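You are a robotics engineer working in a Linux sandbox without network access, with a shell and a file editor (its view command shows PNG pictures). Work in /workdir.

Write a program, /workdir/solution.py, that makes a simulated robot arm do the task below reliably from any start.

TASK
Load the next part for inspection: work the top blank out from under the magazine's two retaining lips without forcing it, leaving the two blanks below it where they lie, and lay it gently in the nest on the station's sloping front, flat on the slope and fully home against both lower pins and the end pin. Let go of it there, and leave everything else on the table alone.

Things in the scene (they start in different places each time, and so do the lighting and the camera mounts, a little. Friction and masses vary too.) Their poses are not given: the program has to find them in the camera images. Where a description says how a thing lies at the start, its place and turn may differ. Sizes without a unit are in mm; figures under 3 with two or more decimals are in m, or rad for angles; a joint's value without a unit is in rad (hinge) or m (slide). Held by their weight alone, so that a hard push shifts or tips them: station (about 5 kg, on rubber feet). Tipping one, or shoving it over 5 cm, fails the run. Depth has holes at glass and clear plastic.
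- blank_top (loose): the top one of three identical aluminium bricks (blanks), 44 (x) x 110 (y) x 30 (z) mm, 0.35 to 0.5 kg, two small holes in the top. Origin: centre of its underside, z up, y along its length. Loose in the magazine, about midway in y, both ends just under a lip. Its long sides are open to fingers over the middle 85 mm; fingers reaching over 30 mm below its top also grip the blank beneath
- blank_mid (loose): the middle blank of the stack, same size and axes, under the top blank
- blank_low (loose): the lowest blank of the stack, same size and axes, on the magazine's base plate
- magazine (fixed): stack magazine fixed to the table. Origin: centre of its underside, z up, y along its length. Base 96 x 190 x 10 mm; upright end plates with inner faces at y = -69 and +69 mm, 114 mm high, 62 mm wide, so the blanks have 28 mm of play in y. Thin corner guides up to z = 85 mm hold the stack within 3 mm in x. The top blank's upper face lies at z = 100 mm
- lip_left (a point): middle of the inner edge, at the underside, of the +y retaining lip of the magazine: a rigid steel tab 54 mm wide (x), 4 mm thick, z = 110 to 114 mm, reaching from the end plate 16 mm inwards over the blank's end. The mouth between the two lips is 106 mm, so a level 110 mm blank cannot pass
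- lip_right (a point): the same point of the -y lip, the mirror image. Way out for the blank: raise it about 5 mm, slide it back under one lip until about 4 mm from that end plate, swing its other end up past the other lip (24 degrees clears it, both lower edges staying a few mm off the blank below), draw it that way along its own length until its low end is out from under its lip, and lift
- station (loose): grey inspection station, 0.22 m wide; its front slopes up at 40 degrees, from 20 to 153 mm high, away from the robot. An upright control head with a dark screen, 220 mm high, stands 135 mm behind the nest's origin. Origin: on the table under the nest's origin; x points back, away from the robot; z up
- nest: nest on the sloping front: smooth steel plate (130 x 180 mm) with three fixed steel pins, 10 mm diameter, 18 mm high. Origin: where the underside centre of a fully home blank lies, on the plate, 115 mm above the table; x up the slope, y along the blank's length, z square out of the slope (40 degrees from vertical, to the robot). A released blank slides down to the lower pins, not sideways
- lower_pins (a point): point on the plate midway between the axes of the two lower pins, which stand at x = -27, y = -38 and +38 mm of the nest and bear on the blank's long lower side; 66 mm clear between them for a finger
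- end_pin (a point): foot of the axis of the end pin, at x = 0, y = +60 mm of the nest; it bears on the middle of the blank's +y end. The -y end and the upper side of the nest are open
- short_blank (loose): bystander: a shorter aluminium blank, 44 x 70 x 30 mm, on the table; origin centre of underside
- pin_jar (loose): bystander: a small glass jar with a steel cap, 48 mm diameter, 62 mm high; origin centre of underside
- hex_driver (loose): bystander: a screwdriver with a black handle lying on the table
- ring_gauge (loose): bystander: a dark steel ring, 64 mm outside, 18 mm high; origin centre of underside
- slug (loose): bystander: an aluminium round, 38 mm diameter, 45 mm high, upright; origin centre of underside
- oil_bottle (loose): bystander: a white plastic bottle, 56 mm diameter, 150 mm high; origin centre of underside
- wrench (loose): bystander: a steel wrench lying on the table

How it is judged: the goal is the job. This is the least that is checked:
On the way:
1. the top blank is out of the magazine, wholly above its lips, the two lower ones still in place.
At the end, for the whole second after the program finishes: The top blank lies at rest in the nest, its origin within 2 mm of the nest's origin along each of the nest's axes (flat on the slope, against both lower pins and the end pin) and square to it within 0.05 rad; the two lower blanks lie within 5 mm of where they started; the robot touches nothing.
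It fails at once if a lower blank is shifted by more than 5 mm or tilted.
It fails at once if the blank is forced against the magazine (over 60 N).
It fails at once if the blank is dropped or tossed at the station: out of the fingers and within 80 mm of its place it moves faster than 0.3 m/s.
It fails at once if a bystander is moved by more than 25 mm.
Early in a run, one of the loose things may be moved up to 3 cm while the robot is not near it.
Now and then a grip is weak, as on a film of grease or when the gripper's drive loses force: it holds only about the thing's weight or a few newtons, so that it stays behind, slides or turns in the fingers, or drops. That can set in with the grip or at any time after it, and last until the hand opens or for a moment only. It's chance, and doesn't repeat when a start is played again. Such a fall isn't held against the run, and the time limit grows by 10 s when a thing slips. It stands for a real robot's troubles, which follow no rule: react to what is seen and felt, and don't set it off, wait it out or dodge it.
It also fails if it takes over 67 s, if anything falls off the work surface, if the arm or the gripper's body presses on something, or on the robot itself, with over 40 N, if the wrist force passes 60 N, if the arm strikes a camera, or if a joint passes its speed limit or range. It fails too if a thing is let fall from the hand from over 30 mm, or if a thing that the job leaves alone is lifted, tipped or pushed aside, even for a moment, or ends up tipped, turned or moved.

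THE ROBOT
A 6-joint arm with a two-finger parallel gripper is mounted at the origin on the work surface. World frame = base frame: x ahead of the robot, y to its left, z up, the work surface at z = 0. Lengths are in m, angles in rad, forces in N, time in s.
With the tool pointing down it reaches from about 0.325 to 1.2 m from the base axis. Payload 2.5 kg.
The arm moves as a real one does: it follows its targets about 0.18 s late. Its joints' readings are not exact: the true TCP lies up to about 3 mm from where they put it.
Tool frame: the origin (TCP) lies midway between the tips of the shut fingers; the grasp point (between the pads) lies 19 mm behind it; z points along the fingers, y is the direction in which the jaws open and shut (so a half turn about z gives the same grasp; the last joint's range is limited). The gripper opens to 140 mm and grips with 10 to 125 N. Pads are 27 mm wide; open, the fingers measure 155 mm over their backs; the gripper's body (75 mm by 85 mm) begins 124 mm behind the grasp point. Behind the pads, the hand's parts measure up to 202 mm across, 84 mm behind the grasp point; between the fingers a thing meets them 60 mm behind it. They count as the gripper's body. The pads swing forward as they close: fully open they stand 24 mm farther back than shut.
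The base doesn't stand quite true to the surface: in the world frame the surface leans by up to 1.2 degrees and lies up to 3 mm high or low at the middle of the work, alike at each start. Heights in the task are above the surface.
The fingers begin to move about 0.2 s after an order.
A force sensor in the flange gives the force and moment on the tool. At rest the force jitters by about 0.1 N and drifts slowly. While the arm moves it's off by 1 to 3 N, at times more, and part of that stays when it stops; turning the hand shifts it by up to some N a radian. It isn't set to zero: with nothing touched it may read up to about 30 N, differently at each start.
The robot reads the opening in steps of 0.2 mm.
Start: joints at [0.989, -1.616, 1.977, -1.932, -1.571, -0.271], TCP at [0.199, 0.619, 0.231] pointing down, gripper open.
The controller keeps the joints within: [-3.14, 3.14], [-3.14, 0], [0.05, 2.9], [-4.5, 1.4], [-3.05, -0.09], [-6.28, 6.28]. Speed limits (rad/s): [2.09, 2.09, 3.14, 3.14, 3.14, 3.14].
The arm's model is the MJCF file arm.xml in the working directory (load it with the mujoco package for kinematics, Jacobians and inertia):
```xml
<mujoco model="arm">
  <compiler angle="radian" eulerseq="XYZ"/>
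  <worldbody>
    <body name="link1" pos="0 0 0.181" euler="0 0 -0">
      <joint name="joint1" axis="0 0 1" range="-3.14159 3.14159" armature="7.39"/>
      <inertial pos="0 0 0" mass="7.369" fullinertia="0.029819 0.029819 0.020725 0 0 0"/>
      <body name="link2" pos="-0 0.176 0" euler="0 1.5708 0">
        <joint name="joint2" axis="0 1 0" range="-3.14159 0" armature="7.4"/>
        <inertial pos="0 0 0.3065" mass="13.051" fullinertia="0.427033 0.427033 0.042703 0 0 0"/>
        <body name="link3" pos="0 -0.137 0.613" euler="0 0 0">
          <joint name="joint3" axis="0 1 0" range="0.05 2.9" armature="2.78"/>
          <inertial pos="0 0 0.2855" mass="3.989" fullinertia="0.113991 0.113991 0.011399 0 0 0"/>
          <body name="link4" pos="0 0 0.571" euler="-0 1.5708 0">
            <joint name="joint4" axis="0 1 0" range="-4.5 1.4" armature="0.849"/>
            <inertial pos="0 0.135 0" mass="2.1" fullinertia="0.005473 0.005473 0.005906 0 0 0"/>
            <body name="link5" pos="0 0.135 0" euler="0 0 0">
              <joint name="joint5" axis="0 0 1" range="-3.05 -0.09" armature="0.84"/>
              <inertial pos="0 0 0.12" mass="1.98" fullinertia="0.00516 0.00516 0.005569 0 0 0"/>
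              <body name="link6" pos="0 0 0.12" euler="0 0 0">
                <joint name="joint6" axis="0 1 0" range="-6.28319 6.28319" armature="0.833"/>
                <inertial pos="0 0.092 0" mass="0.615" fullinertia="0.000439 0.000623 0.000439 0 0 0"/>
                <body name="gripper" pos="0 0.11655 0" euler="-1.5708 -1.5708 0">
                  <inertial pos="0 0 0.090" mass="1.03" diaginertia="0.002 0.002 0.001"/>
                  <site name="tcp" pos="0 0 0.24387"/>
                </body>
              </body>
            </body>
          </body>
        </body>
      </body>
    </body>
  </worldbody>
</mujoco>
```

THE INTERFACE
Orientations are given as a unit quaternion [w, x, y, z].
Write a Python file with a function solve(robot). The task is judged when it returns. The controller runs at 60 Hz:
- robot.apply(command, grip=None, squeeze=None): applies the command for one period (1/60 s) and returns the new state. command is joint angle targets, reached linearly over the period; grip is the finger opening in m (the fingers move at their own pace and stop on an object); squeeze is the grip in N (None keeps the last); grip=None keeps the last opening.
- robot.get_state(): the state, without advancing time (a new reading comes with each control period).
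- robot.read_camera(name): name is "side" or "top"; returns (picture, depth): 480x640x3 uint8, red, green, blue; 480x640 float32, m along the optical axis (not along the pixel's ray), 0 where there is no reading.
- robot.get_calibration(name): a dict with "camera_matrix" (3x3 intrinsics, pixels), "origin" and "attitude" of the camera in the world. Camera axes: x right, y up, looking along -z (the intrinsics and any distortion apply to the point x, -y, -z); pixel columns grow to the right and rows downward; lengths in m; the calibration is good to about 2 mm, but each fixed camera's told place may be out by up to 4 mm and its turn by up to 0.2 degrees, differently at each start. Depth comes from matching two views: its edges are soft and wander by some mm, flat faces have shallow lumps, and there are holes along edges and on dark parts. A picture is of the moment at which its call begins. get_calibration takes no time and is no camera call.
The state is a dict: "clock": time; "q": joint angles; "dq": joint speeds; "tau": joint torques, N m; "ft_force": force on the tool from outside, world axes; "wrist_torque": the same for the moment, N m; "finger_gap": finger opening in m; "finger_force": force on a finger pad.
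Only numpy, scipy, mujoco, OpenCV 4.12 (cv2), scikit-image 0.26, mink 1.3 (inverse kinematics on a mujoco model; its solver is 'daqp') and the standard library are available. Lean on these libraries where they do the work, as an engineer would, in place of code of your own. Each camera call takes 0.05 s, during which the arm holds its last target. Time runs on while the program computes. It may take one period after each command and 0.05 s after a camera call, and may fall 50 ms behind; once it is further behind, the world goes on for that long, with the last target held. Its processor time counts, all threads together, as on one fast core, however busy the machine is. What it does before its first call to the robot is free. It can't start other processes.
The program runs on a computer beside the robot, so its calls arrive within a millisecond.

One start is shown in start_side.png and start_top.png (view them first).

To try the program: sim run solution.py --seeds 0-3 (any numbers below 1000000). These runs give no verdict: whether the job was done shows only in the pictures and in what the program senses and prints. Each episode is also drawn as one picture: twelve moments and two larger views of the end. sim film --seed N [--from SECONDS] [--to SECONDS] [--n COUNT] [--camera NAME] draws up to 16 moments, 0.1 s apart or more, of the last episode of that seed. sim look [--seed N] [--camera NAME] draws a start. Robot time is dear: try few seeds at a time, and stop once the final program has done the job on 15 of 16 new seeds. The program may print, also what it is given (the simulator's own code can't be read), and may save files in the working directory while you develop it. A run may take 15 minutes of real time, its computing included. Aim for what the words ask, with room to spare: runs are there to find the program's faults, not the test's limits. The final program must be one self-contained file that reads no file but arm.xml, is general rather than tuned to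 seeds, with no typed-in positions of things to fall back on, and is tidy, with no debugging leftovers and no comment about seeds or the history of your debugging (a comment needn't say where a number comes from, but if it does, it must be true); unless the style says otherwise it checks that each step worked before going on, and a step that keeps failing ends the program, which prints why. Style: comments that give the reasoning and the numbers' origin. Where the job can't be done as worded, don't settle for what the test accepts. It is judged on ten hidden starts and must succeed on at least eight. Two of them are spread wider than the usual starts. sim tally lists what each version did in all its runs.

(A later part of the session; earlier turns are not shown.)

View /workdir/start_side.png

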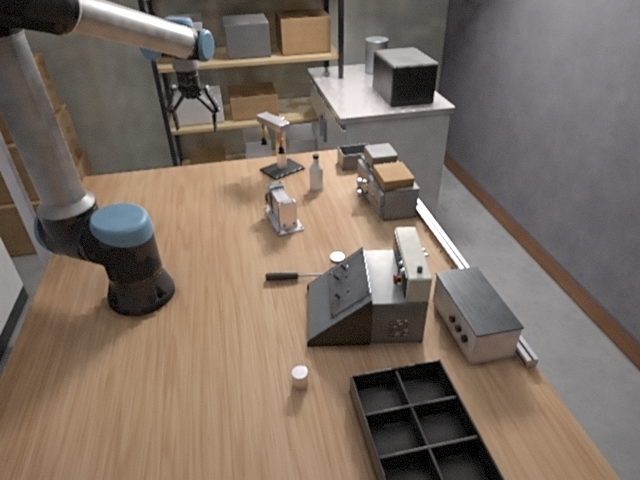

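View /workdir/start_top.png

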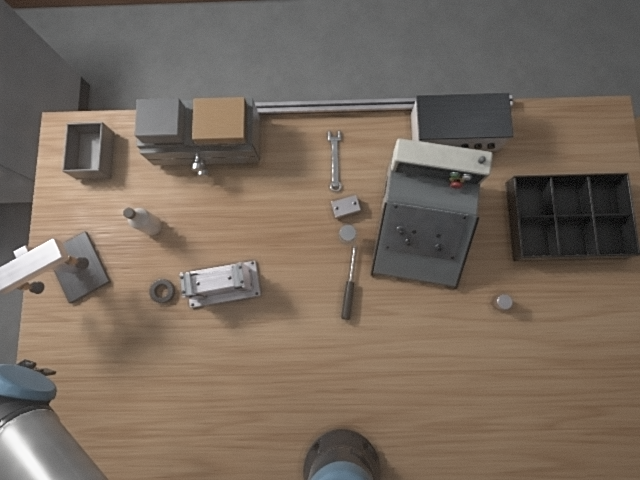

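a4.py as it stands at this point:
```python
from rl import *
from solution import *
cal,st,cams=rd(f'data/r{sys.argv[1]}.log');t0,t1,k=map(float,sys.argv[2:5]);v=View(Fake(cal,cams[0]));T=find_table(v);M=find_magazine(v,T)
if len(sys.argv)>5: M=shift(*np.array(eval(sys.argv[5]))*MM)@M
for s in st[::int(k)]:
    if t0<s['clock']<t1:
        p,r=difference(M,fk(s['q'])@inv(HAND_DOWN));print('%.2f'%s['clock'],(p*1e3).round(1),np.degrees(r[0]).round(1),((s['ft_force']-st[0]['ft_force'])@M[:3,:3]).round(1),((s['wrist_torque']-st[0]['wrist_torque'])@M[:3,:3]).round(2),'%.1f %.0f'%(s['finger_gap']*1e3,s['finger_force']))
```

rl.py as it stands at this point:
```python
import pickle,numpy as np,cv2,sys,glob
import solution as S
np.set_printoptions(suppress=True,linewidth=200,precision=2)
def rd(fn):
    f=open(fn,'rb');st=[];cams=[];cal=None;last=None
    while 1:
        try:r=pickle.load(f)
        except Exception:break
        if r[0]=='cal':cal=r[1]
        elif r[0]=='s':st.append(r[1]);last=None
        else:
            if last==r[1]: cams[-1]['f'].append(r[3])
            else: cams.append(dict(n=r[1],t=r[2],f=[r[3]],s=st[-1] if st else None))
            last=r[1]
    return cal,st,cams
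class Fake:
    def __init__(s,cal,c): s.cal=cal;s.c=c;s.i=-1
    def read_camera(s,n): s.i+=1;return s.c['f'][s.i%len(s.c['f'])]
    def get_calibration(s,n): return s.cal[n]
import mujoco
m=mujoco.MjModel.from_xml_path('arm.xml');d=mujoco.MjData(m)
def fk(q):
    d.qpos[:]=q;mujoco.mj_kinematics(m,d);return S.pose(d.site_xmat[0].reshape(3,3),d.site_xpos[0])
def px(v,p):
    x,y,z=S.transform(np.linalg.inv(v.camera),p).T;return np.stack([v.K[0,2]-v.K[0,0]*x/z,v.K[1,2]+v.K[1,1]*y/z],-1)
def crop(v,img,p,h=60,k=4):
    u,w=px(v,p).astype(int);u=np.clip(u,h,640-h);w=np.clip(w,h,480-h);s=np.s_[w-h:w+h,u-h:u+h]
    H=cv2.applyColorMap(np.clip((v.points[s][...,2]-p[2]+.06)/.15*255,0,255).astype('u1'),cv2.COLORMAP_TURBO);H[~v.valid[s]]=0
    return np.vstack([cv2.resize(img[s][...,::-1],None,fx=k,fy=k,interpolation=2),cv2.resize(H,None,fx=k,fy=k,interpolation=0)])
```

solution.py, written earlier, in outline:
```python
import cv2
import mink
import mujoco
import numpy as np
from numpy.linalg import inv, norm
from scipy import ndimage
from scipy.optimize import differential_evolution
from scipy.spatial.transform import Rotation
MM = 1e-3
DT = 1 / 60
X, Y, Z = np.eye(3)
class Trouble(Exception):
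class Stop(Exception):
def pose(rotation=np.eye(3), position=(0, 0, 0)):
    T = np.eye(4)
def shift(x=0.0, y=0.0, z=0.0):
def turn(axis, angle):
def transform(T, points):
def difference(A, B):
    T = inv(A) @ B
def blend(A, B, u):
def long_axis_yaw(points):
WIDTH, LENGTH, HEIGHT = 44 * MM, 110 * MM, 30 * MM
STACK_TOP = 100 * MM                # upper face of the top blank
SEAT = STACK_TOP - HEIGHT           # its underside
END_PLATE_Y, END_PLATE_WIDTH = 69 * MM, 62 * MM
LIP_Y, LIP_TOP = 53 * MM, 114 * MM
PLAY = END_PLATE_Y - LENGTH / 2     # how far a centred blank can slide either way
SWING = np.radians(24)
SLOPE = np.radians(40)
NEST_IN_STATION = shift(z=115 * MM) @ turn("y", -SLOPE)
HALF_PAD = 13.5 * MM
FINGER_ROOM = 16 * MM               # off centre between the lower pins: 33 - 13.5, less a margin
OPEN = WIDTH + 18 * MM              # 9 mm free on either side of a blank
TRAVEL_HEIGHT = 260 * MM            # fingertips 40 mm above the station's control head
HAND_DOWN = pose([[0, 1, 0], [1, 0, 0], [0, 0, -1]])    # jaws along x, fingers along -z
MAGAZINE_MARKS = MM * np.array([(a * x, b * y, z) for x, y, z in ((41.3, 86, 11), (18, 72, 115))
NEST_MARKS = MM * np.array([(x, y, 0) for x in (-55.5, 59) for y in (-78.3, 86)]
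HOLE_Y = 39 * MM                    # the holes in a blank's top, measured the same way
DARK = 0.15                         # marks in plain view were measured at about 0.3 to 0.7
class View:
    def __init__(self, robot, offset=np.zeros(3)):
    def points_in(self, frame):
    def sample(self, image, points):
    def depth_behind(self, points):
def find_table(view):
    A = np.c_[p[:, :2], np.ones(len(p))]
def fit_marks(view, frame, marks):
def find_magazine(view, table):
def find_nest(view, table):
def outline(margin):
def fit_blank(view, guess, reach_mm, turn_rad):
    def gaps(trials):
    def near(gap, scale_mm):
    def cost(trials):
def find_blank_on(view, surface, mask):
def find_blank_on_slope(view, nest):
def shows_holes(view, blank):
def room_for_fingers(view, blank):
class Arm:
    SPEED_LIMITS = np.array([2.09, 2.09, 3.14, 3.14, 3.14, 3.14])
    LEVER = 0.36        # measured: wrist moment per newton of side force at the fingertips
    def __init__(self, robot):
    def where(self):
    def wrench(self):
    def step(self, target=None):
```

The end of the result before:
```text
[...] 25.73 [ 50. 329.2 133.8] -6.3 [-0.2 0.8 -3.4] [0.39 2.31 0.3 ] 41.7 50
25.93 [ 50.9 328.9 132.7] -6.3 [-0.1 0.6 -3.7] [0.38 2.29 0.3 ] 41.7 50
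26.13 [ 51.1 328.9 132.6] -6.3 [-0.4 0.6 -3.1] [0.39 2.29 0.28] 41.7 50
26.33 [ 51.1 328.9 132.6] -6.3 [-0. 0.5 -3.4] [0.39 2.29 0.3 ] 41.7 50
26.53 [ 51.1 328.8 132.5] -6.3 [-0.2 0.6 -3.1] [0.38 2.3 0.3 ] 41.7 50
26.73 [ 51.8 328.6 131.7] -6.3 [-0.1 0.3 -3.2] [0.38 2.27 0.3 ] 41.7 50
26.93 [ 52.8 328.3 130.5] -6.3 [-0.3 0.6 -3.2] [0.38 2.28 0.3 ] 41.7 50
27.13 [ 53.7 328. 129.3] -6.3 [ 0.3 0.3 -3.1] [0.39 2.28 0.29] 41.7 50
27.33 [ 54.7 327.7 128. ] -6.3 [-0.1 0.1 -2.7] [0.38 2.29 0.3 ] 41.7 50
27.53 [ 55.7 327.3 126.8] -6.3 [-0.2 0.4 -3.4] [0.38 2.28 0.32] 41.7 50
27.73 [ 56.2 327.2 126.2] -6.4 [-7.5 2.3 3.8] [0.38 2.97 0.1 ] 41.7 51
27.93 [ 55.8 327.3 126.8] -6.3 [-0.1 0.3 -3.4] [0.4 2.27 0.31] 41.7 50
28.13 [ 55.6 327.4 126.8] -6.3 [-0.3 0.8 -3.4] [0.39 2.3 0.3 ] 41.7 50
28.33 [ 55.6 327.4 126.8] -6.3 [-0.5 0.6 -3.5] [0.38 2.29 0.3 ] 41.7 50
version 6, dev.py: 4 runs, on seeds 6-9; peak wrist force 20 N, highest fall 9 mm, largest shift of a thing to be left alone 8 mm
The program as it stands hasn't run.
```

```bash
cd /workdir; python a4.py 6416 15.45 15.8 1 '[-2.9,1.4,-6.4]'| tr -s ' '; echo;  python a4.py 6515 16.5 16.85 1 '[-.8,1.4,-4.7]'| tr -s ' '; echo 7; python a4.py 9964 13 21 12 '[-1.5,3.6,1]'| tr -s ' '; echo 8b;python a4.py 6416 26.5 33 12 '[-2.9,1.4,-6.4]'| tr -s ' '; echo 9;python a4.py 7319 10.5 18 12 '[-9.9,-2.7,4.2]'| tr -s ' '
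cat > a5.py <<'E'
from rl import *
from solution import *
rows=[]
for k in sys.argv[1:]:
    cal,st,cams=rd(f'data/r{k}.log');v=View(Fake(cal,cams[0]));M=find_magazine(v,find_table(v))
    rows.append(np.hstack([crop(View(Fake(cal,c)),c['f'][0][0],transform(M,(0,0,.07)),45,5)[:450] for c in (cams[0],cams[1],cams[-1])]))
cv2.imwrite('pics/a.png',np.vstack(rows))
E
python a5.py 6416 6515 9964 7319
```

View /workdir/pics/a.png

```text
15.46 [-0.3 12.9 79.7] -0.0 [ 2.1 -1.3 -3.5] [-0.1 -0.03 0.04] 41.7 49
15.47 [-0.3 13.1 79.7] -0.0 [ 2.1 -1. -3.1] [-0.09 -0.03 0.04] 41.7 49
15.49 [-0.3 13.2 79.7] -0.0 [ 2.3 -1.2 -3.2] [-0.09 -0.03 0.04] 41.7 49
15.51 [-0.3 13.4 79.7] -0.0 [ 1.9 -0.7 -2.9] [-0.1 -0.03 0.03] 41.7 49
15.53 [-0.3 13.5 79.7] -0.0 [ 1.7 -3.9 -1.5] [-1.18 0. 0.06] 41.7 50
15.54 [-0.2 13.6 79.7] -0.0 [ 2.1 -4.2 -1.3] [-1.19 0.08 0.1 ] 41.7 50
15.56 [-0.2 13.8 79.7] -0.0 [ 2. -4.5 -0.9] [-1.3 0.21 0.11] 41.7 50
15.57 [-0.2 13.9 79.8] -0.0 [ 1.5 -4.2 -0.9] [-1.31 0.25 0.12] 41.7 50
15.59 [-0.1 13.8 79.8] -0.0 [ 1.2 -1.7 -2.3] [-0.67 0.18 0.09] 41.7 49
15.61 [-0.1 13.6 79.8] -0.0 [ 2. 0.9 -2.7] [ 0.27 -0.02 0.02] 41.7 49
15.62 [-0.2 13.4 79.8] -0.0 [ 2.5 0.1 -2.2] [ 0.09 -0.01 0.02] 41.7 49
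15.64 [-0.2 13. 79.8] -0.0 [ 2.2 -0.2 -1.6] [ 0.06 -0. 0.03] 41.7 49
15.66 [-0.2 12.6 79.8] -0.0 [ 2.3 -0.5 -2. ] [ 0.01 -0. 0.02] 41.7 49
15.68 [-0.2 12.2 79.8] 0.0 [ 2.6 -0.2 -2.2] [-0. -0. 0.02] 41.7 49
15.69 [-0.2 11.8 79.8] 0.0 [ 2.4 -1.2 -2.5] [-0.03 0. 0.02] 41.7 49
15.71 [-0.2 11.5 79.8] -0.0 [ 2.4 -1.3 -1.9] [-0.03 -0.01 0.03] 41.7 49
15.72 [-0.1 11.2 79.8] 0.0 [ 2.2 -1.1 -2. ] [-0.03 0. 0.03] 41.7 49
15.74 [-0.1 10.9 79.8] -0.0 [ 2.3 -0.9 -2.5] [-0.03 -0. 0.04] 41.7 49
15.76 [-0.1 10.7 79.8] -0.0 [ 2.5 -1.2 -2.6] [-0.03 -0. 0.03] 41.7 49
15.78 [-0.2 10.5 79.8] -0.0 [ 2.4 -1.1 -2.7] [-0.03 0.01 0.03] 41.7 49
15.79 [-0.2 10.3 79.8] 0.0 [ 2.1 -1.1 -2.2] [-0.02 0. 0.02] 41.7 49

16.51 [ -0.3 -14.3 79.7] 0.0 [-1.9 1.3 -3.2] [0.07 0.07 0.23] 41.9 46
16.52 [ -0.3 -14.5 79.7] 0.0 [-1.6 0.9 -2.9] [0.07 0.05 0.23] 41.9 46
16.54 [ -0.3 -14.6 79.7] 0.0 [-1.9 0.8 -3.3] [0.07 0.04 0.24] 41.9 46
16.56 [ -0.3 -14.8 79.7] 0.0 [-1.5 1.2 -2.9] [0.11 0.06 0.23] 41.9 46
16.57 [ -0.3 -15. 79.7] 0.0 [-1.4 1.3 -3.4] [0.08 0.05 0.25] 41.9 46
16.59 [ -0.3 -15.2 79.7] 0.0 [-1.6 1.3 -3.8] [0.1 0.07 0.25] 41.9 46
16.61 [ -0.3 -15.3 79.7] 0.0 [-2. 0.7 -3.7] [0.08 0.07 0.23] 41.9 46
16.62 [ -0.3 -15.5 79.7] 0.0 [-1.8 4.5 -1.2] [1.39 0.09 0.2 ] 41.9 46
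16.64 [ -0.2 -15.6 79.7] 0.0 [-1.8 4.8 -0.1] [1.4 0.14 0.19] 41.9 46
16.66 [ -0.2 -15.7 79.7] 0.0 [-2. 5. 0.2] [1.45 0.18 0.2 ] 41.9 46
16.68 [ -0.2 -15.8 79.7] 0.0 [-2.1 5.4 0.7] [1.47 0.25 0.18] 41.9 46
16.69 [ -0.2 -15.7 79.7] 0.0 [-1.9 2.7 -0.9] [1.02 0.24 0.16] 41.9 46
16.71 [ -0.2 -15.6 79.7] 0.0 [-1.7 -1. -2.7] [-0.3 0.07 0.25] 41.9 46
16.73 [ -0.2 -15.4 79.8] 0.0 [-1.9 -0.4 -3.1] [-0.2 0.05 0.25] 41.9 46
16.74 [ -0.2 -15. 79.8] 0.0 [-1.6 0. -3. ] [-0.08 0.05 0.21] 41.9 46
16.76 [ -0.2 -14.5 79.7] 0.0 [-2. 0.1 -2.7] [-0.06 0.1 0.24] 41.9 46
16.77 [ -0.2 -14.1 79.8] 0.0 [-1.8 0.5 -2.8] [-0.03 0.08 0.24] 41.9 46
16.79 [ -0.2 -13.7 79.8] 0.0 [-1.5 0.8 -2.5] [-0.02 0.08 0.23] 41.9 46
16.81 [ -0.2 -13.3 79.7] 0.0 [-1.8 0.9 -3. ] [-0. 0.08 0.23] 41.9 46
16.82 [ -0.2 -13. 79.8] 0.0 [-1.9 1.2 -2.2] [-0.01 0.08 0.24] 41.9 46
16.84 [ -0.2 -12.8 79.8] 0.0 [-1.7 0.7 -2.4] [-0.02 0.09 0.24] 41.9 46
7
13.18 [ 0.2 -0.1 75.2] -0.0 [0.3 0.4 2.6] [ 0.08 -0.12 0.02] 43.1 21
13.38 [ 0.4 -0.2 75.4] -0.0 [0.2 0.4 5.3] [0.06 0.01 0.02] 41.9 51
13.58 [ 0.3 -0.2 75.4] -0.0 [ 1.2 -0.3 2.3] [-0.16 -0.28 0.03] 41.9 51
13.78 [-0.4 0.3 76.5] 0.0 [-0.2 0. -5. ] [0.02 0.04 0.02] 41.9 50
13.98 [-0.3 0.3 79. ] 0.0 [-0.2 0.3 -5. ] [-0.01 0.01 0. ] 41.9 50
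14.18 [-0.4 0.3 79.5] 0.0 [-0.1 0.1 -4.7] [-0.01 0.02 0.01] 41.9 50
14.38 [-0.4 0.3 79.6] 0.0 [-0.1 0.2 -5. ] [-0.02 0.03 0.02] 41.9 50
14.58 [-0.4 0.3 79.6] 0.0 [-0.4 0.1 -4.7] [-0. 0.02 0.03] 41.9 50
14.78 [-0.4 0.3 79.6] 0.0 [-0.2 -0.1 -4.8] [-0.01 0.02 0.02] 41.9 50
14.98 [-0.4 0.3 79.6] 0.0 [ 0.1 -0. -5. ] [-0. 0.03 0.02] 41.9 50
15.18 [-0.4 0.3 79.6] 0.0 [-0.5 0. -4.9] [-0. 0.02 0.01] 41.9 50
15.38 [-0.4 0.3 79.6] 0.0 [-0.4 0.2 -4.8] [-0.02 0.03 0.02] 41.9 50
15.58 [-0.4 -0.1 79.6] 0.0 [-0.6 0.3 -5.3] [0.02 0.02 0.01] 41.9 50
15.78 [-0.4 -1.8 79.6] 0.0 [-0. 0.2 -4.9] [-0. 0.03 0.03] 41.9 50
15.98 [-0.4 -3.8 79.6] 0.0 [-0.7 0.2 -4.4] [0. 0.03 0.01] 41.9 50
16.18 [-0.4 -5.8 79.6] 0.0 [-0.2 0.5 -4.6] [0. 0.02 0.01] 41.9 50
16.38 [-0.4 -7.8 79.6] 0.0 [-0.1 0.7 -4.7] [-0.01 0.02 0.02] 41.9 50
16.58 [-0.4 -9.8 79.6] 0.0 [-0.7 0.4 -4.4] [-0. 0.02 0.02] 41.9 50
16.78 [ -0.4 -11.8 79.6] 0.0 [-0.1 0.5 -4.7] [-0. 0.03 0.01] 41.9 50
16.98 [ -0.4 -13.8 79.6] 0.0 [-0.1 0.1 -4.7] [0. 0.01 0.03] 41.9 50
17.18 [ -0.3 -12.8 79.6] 0.0 [ 0.1 0.5 -4. ] [0.02 0.02 0.03] 41.9 50
17.38 [ -0.4 -10.3 79.6] 0.0 [-0.3 0.1 -4.9] [0.01 0.03 0.02] 41.9 50
17.58 [ -0.4 -10.1 79.6] 0.0 [-0.3 0.3 -4.6] [-0.02 0.02 0.01] 41.9 50
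17.78 [ -0.4 -10.1 79.6] 0.0 [-0.4 0.1 -4.9] [-0. 0.04 0.02] 41.9 50
17.98 [ -0.4 -10.1 79.6] 0.0 [-0.3 -0. -4.8] [-0.02 0.02 0.02] 41.9 50
18.18 [-0.4 -9.7 80.1] 0.6 [-0.1 -0.1 -4.9] [-0.03 0.02 0.02] 41.9 50
18.38 [-0.4 -9. 81.7] 2.5 [-0.3 0.7 -4.7] [-0.14 0.03 0.02] 41.9 50
18.58 [-0.4 -7.9 84.2] 5.4 [-0.6 0.1 -4.5] [-0.34 0.03 0.01] 41.9 50
18.78 [-0.4 -6.8 87.3] 9.0 [-0.4 0.1 -4.7] [-0.6 0.02 -0. ] 41.9 50
18.98 [-0.4 -5.9 90.7] 12.9 [-0. -0.2 -4.8] [-0.87 0.04 0.01] 41.9 50
19.18 [-0.3 -5.2 93.9] 16.7 [ 0.7 -0.7 -5.2] [-1.12 0.04 0.02] 41.9 50
19.38 [-0.3 -4.9 96.7] 20.1 [-0.2 -0.9 -5. ] [-1.34 0.04 0.01] 41.9 50
19.58 [-0.3 -4.8 98.8] 22.5 [ 0.1 -0.8 -4.3] [-1.5 0.04 0.01] 41.9 50
19.78 [-0.3 -4.7 99.8] 23.8 [-0.5 -0.8 -4.9] [-1.6 0.05 0.02] 41.9 50
19.98 [ -0.3 -3.2 100.6] 24.0 [-0.7 -0.9 -4.5] [-1.61 0.05 0. ] 41.9 50
20.18 [ -0.3 1.1 102.6] 24.0 [ 0.4 -0.1 -4.3] [-1.59 0.04 0.01] 41.9 50
20.38 [ -0.3 6.9 105.1] 24.0 [-0.3 -0.6 -4.6] [-1.59 0.03 0. ] 41.9 50
20.58 [ -0.3 12.1 107.4] 24.0 [-0.4 -1. -4.4] [-1.54 0.04 -0.02] 41.9 50
20.78 [ -0.3 14.8 108.8] 24.0 [-0.4 -0.9 -4.2] [-1.56 0.05 0. ] 41.9 50
20.98 [ -0.4 15.3 113.3] 24.0 [-0.3 -0.5 -4.6] [-1.6 0.04 0. ] 41.9 50
8b
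26.52 [ 0.1 2.3 75. ] -0.0 [ 2.3 -0.8 0. ] [-0.08 -0.03 0.03] 59.7 0
26.73 [ 0.2 2.3 75.1] 0.0 [ 2.2 -1.1 2. ] [-0.06 0.03 0.05] 43.1 21
26.93 [ 0.4 2.3 75.3] 0.0 [ 2.4 -1.3 3.6] [-0.05 -0.1 0.04] 41.9 51
27.12 [ 0.3 2.3 75.4] 0.0 [ 2.9 -0.9 -0.7] [-0.07 -0.21 0.04] 41.9 51
27.32 [-0.3 2.2 77.1] -0.0 [ 2.6 -0.5 -3.8] [-0.08 -0.03 0.04] 41.9 51
27.52 [-0.2 2.2 79.3] -0.0 [ 2.2 -1.5 -3.7] [-0.08 -0.03 0.04] 41.9 51
27.73 [-0.3 2.2 79.7] -0.0 [ 2.1 -1.2 -4. ] [-0.08 -0.03 0.04] 41.9 51
27.93 [-0.3 2.2 79.7] -0.0 [ 2.1 -1. -3.5] [-0.08 -0.04 0.04] 41.9 51
28.12 [-0.3 3.1 79.7] -0.0 [ 2. -1. -3.8] [-0.08 -0.03 0.06] 41.9 51
28.32 [-0.3 5. 79.7] -0.0 [ 2.3 -1.5 -3.9] [-0.1 -0.04 0.04] 41.9 51
28.52 [-0.3 7. 79.7] -0.0 [ 2.1 -1.4 -4.2] [-0.09 -0.03 0.02] 41.9 51
28.73 [-0.3 9. 79.7] -0.0 [ 1.6 -1.3 -3.9] [-0.07 -0.02 0.04] 41.9 51
28.93 [-0.3 11. 79.7] -0.0 [ 2.5 -1.3 -4.2] [-0.09 -0.04 0.04] 41.9 51
29.12 [-0.3 12.7 79.7] -0.0 [ 1.1 -9.1 -2.8] [-2.74 0.21 -0.06] 41.9 51
29.32 [-0.3 9.7 79.7] -0.0 [ 2.4 -0.9 -3.8] [-0.12 -0.05 0.03] 41.9 51
29.52 [-0.3 8.7 79.7] -0.0 [ 2. -1.1 -3.8] [-0.1 -0.04 0.03] 41.9 51
29.73 [-0.3 8.6 79.7] -0.0 [ 1.6 -1.3 -3.9] [-0.09 -0.06 0.04] 41.9 51
29.93 [-0.3 8.2 80.4] -0.8 [ 1.7 -1.3 -3.8] [-0.04 -0.04 0.03] 41.9 51
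30.12 [-0.3 7.4 82.2] -2.8 [ 1.8 -0.9 -3.4] [ 0.07 -0.02 0.05] 41.9 51
30.32 [-0.4 6.3 85. ] -5.9 [ 1.3 -0.7 -2.8] [ 0.27 -0.04 0.03] 41.9 51
30.52 [-0.4 5.2 88.2] -9.6 [ 2. -0.7 -4.3] [ 0.52 -0.03 0.03] 41.9 51
30.73 [-0.4 4.3 91.7] -13.5 [ 2.4 -0. -3.8] [ 0.76 -0.02 0.04] 41.9 51
30.93 [-0.4 3.7 95. ] -17.3 [ 2.3 -0.6 -2.8] [ 1.01 -0.02 0.04] 41.9 51
31.12 [-0.3 3.4 97.7] -20.5 [ 2.2 -0.1 -2.3] [ 1.2 -0.02 0.03] 41.9 51
31.32 [-0.3 3.4 99.7] -22.8 [ 1.9 -0.9 -2.4] [ 1.34 -0.02 0.02] 41.9 51
31.52 [ -0.3 3.3 100.5] -23.8 [ 2.3 0. -2.5] [ 1.42 -0.01 0.02] 41.9 51
31.73 [ -0.3 1.3 101.6] -24.0 [ 2.5 0.1 -2.3] [ 1.43 -0.01 0.03] 41.9 51
31.93 [ -0.2 -3.4 103.7] -24.0 [ 2.2 0.1 -2.5] [ 1.4 -0. 0.03] 41.9 51
32.12 [ -0.2 -9.2 106.3] -24.0 [ 1.8 -0.3 -2.7] [ 1.39 -0.01 0. ] 41.9 51
32.33 [ -0.2 -14.1 108.5] -24.0 [ 2.5 -0.5 -2.6] [ 1.37 -0.02 0.02] 41.9 51
32.52 [ -0.3 -16.3 109.7] -24.0 [ 1.4 0.2 -3. ] [ 1.4 -0.01 0.01] 41.9 51
32.73 [ -0.3 -16.7 115.4] -24.0 [ 2. -1. -1.9] [ 1.42 -0.01 0.01] 41.9 51
32.92 [ -0.3 -16.7 127.8] -24.0 [ 2.2 0.1 -2.4] [ 1.41 -0.02 0.01] 41.9 51
9
10.53 [-0. 0. 75.] -0.0 [-0.1 1. 0.2] [ 0.03 0.06 -0.06] 62.0 0
10.73 [ 0.2 -0. 75.1] -0.0 [0.4 1.2 1.1] [ 0.03 -0.02 -0.07] 43.1 22
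10.93 [ 0.4 -0. 75.3] -0.0 [-0. 1. 3.8] [ 0.05 0.03 -0.06] 41.9 52
11.13 [ 0.3 -0. 75.3] -0.0 [0.5 0.9 0.3] [-0.05 -0.21 -0.06] 41.9 51
11.33 [-0.5 0.2 76.7] 0.0 [ 0.1 1. -4.9] [ 0.01 0.07 -0.06] 41.9 51
11.53 [-0.4 0.1 79.1] 0.0 [ 0.4 1. -4.7] [ 0.03 0.07 -0.07] 41.9 51
11.73 [-0.4 0.2 79.5] 0.0 [ 0.3 1.1 -5.3] [ 0.03 0.06 -0.07] 41.9 51
11.93 [-0.4 0.2 79.6] 0.0 [-0.3 0.7 -5.3] [ 0.02 0.06 -0.06] 41.9 51
12.13 [-0.4 0.2 79.6] 0.0 [ 0. 1.3 -4.9] [ 0.01 0.06 -0.07] 41.9 51
12.33 [-0.4 0.2 79.6] 0.0 [ 0.6 1.1 -4.9] [ 0.02 0.06 -0.07] 41.9 51
12.53 [-0.4 0.2 79.6] 0.0 [-0.1 1.1 -5.2] [ 0.04 0.07 -0.07] 41.9 51
12.73 [-0.4 0.2 79.6] 0.0 [-0. 0.7 -5.2] [ 0.01 0.07 -0.07] 41.9 51
12.93 [-0.4 0.2 79.6] 0.0 [ 0. 0.9 -5. ] [ 0.03 0.07 -0.06] 41.9 51
13.13 [-0.4 0.7 79.6] 0.0 [-0.4 0.9 -4.8] [ 0. 0.07 -0.07] 41.9 51
13.33 [-0.4 2.4 79.6] 0.0 [-0.3 0.4 -5.2] [ 0.01 0.06 -0.07] 41.9 51
13.53 [-0.4 4.4 79.6] 0.0 [-0.1 1.2 -4.9] [ 0.03 0.07 -0.07] 41.9 51
13.73 [-0.4 6.4 79.6] 0.0 [ 0.3 0.8 -5.2] [ 0.02 0.06 -0.06] 41.9 51
13.93 [-0.4 8.4 79.6] 0.0 [-0.1 0.3 -5.4] [ 0.02 0.06 -0.07] 41.9 51
14.13 [-0.4 10.4 79.6] 0.0 [ 0.1 1. -5. ] [ 0.03 0.05 -0.06] 41.9 51
14.33 [-0.4 12.4 79.6] 0.0 [ 0.6 -3.4 -4.8] [-1.47 0.01 0. ] 41.9 51
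14.53 [-0.4 10.1 79.6] 0.0 [ 0.6 0.9 -5.1] [-0.04 0.06 -0.05] 41.9 51
14.73 [-0.4 8.7 79.6] 0.0 [ 0.3 1. -4.7] [ 0.01 0.06 -0.06] 41.9 51
14.93 [-0.4 8.5 79.6] 0.0 [ 0.2 1.1 -5.1] [ 0.01 0.06 -0.07] 41.9 51
15.13 [-0.4 8.5 79.6] 0.0 [-0.4 1. -5. ] [ 0.02 0.08 -0.07] 41.9 51
15.33 [-0.4 8.5 79.6] -0.0 [-0.2 0.9 -5. ] [ 0. 0.06 -0.06] 41.9 51
15.53 [-0.4 8. 80.4] -0.9 [ 0. 1.1 -4.9] [ 0.07 0.07 -0.07] 41.9 51
15.73 [-0.5 7.2 82.3] -3.0 [ 0.3 1.2 -4.8] [ 0.22 0.06 -0.05] 41.9 51
15.93 [-0.5 6.1 85.1] -6.2 [ 0.1 1.2 -5. ] [ 0.43 0.06 -0.06] 41.9 51
16.13 [-0.5 5. 88.4] -9.9 [ 0.4 1.8 -5.5] [ 0.7 0.04 -0.05] 41.9 51
16.33 [-0.5 4.1 91.9] -13.8 [ 0.3 1.1 -5.1] [ 0.97 0.05 -0.05] 41.9 51
16.53 [-0.5 3.6 95.1] -17.6 [ 0. 1.4 -5.5] [ 1.23 0.04 -0.03] 41.9 51
16.73 [-0.5 3.3 97.9] -20.7 [-0.4 1.6 -5.3] [ 1.43 0.04 -0.05] 41.9 51
16.93 [-0.5 3.3 99.7] -22.9 [ 0.2 0.8 -5.7] [ 1.59 0.04 -0.04] 41.9 51
17.13 [ -0.4 3.1 100.5] -23.8 [ 0.2 1. -5. ] [ 1.68 0.04 -0.06] 41.9 51
17.33 [ -0.4 0.9 101.7] -24.0 [-0. 1.4 -5.6] [ 1.68 0.04 -0.05] 41.9 51
17.53 [ -0.4 -4. 103.8] -24.0 [ 0.2 1. -5.2] [ 1.63 0.04 -0.04] 41.9 51
17.73 [ -0.4 -9.8 106.4] -24.0 [ 0.2 1.4 -4.6] [ 1.6 0.04 -0.05] 41.9 51
17.93 [ -0.4 -14.5 108.5] -24.0 [ 0.1 1.4 -4.6] [ 1.61 0.04 -0.06] 41.9 51
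```

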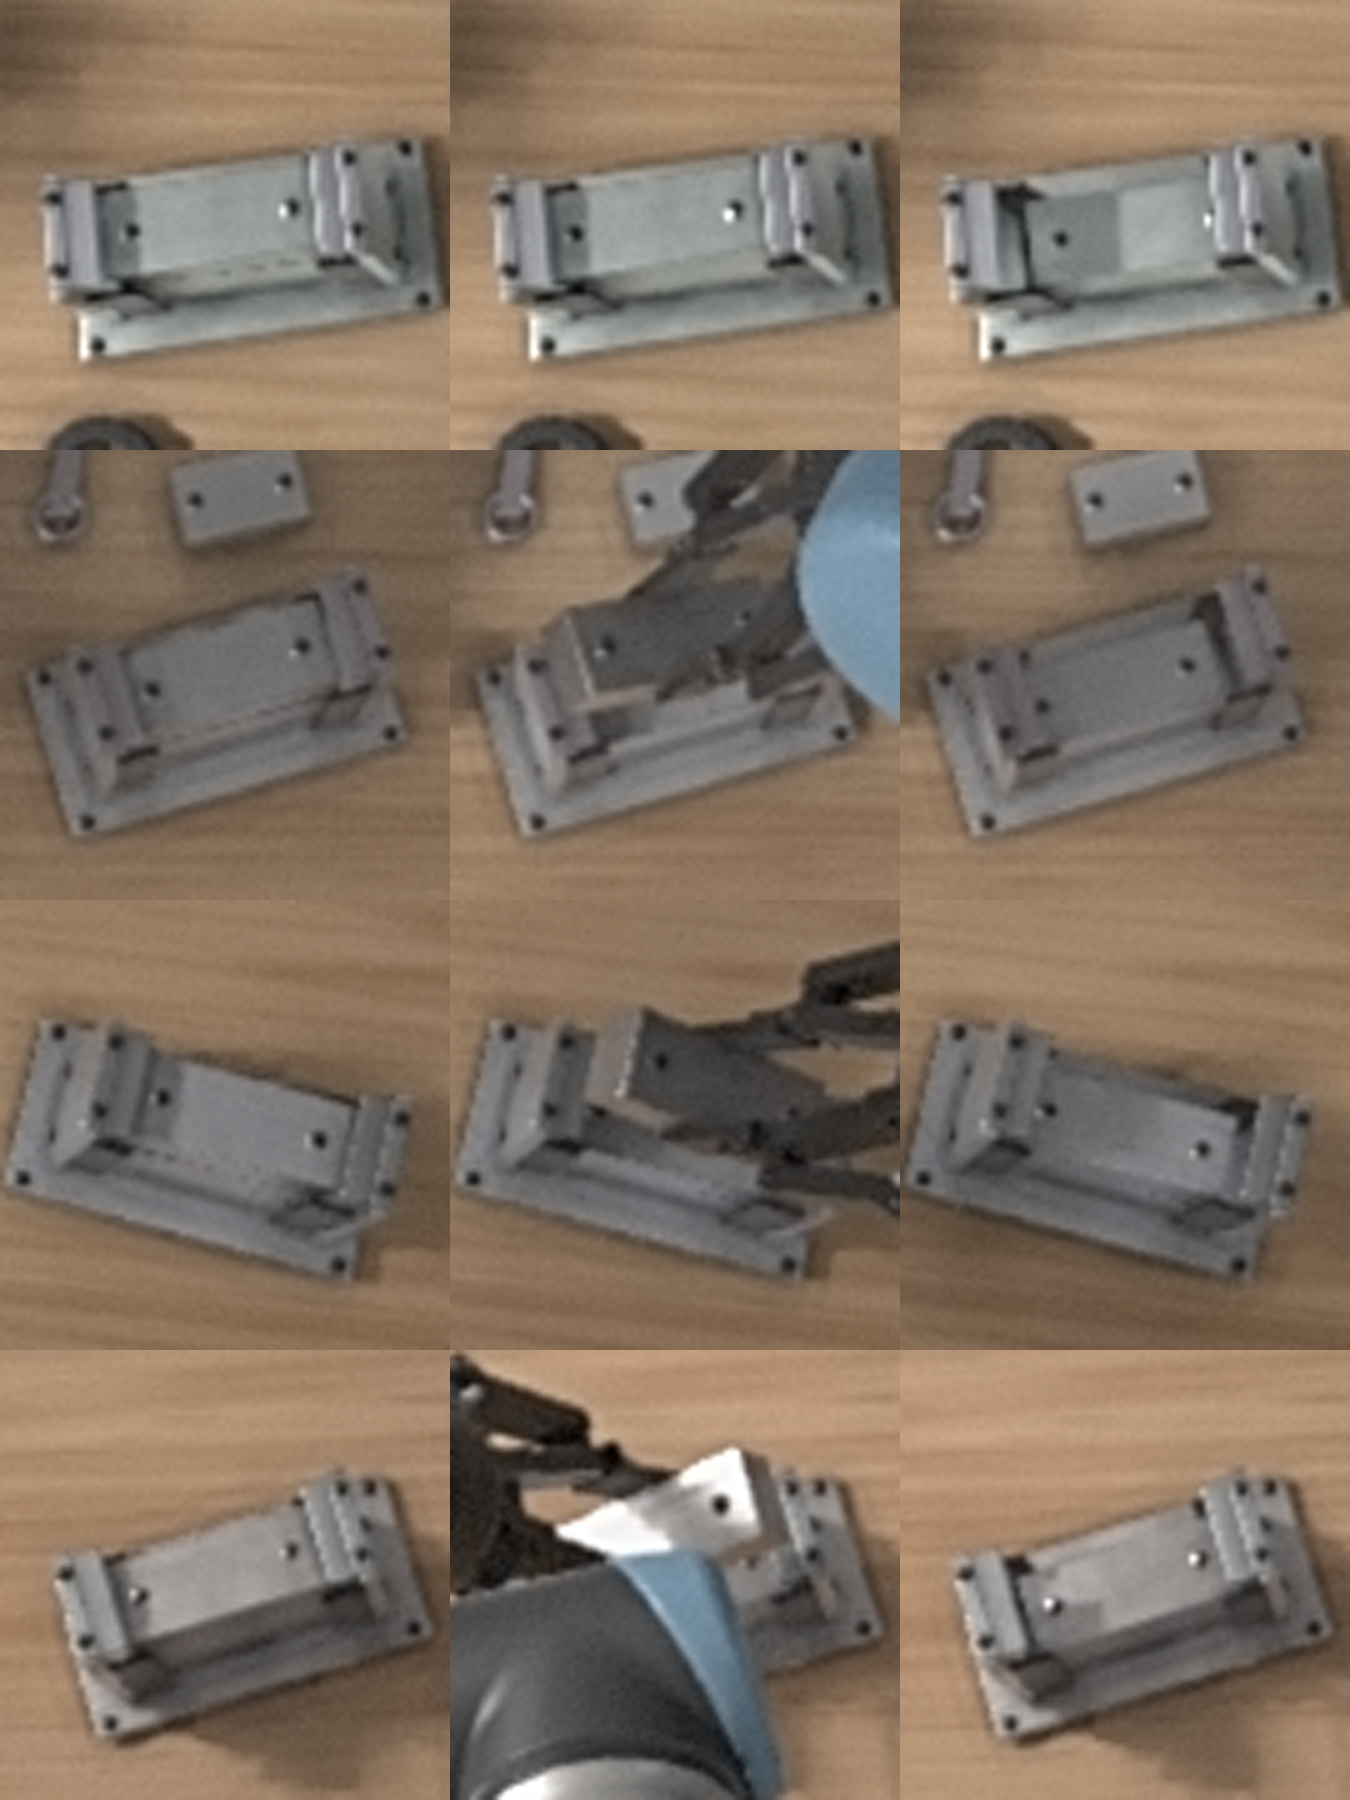

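```bash
cd /workdir; cat > a6.py <<'E'
from rl import *
for fn in sorted(glob.glob('data/r*.log')):
    cal,st,cams=rd(fn);W=np.array([s['wrist_torque'] for s in st]);o=[]
    for i in range(30,len(st)-10):
        if st[i]['finger_force']>30 and abs(st[i]['finger_gap']-.042)<.002:
            d=np.linalg.norm(W[i-8:i+9]-W[i-12],axis=1)/.36
            if d[8]>3 and d[8]==d.max() and d[-1]<d[8]*.6: o.append((round(st[i]['clock'],1),d[4:12].round(1)))
    print(fn);[print('  ',*x) for x in o]
E
python a6.py
```

```text
data/r6416.log
   12.9 [0.4 0.4 0.5 0.4 3.7 0.6 0.6 0.4]
   15.6 [0.  3.  3.  3.4 3.5 1.7 1.  0.6]
   18.3 [ 7.4 12.6 16.7 21.  21.1 18.5 16.  14.1]
   26.8 [0.2 0.2 0.1 0.2 4.1 0.3 0.5 0.4]
   29.1 [0.  3.8 5.9 7.4 8.9 5.6 0.3 0.5]
   43.6 [2.4 3.1 3.7 4.4 4.5 3.7 2.9 2.2]
   45.6 [2.7 3.7 4.6 5.5 5.6 5.  4.2 3.6]
data/r6515.log
   13.7 [0.6 0.6 0.6 0.6 3.7 0.3 0.5 0.5]
   16.7 [0.1 3.6 3.7 3.8 3.9 2.7 1.1 0.8]
   27.7 [0.2 0.9 3.4 5.  6.  5.6 3.8 2. ]
   29.3 [2.  2.4 2.9 3.4 3.5 2.9 2.3 1.8]
   31.1 [0.  2.2 3.5 4.7 5.6 5.6 4.9 4.1]
data/r7319.log
   10.8 [0.2 0.2 0.2 0.2 4.3 0.7 0.4 0.2]
   14.4 [0.  4.2 5.6 7.3 8.7 6.  0.7 0.5]
   29.5 [2.1 2.9 3.6 4.4 4.5 3.6 2.9 2.3]
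   31.9 [2.1 3.2 4.2 5.  5.2 4.7 4.  3.4]
data/r9964.log
   13.3 [0.3 0.3 0.3 0.2 3.8 0.8 0.3 0.3]
   17.1 [0.  3.9 5.  6.3 7.4 4.7 0.4 0.5]
   32.3 [2.  2.4 2.8 3.2 3.4 2.9 2.3 1.8]
   33.8 [0.1 2.  3.4 4.5 5.5 5.5 4.8 4.1]
```

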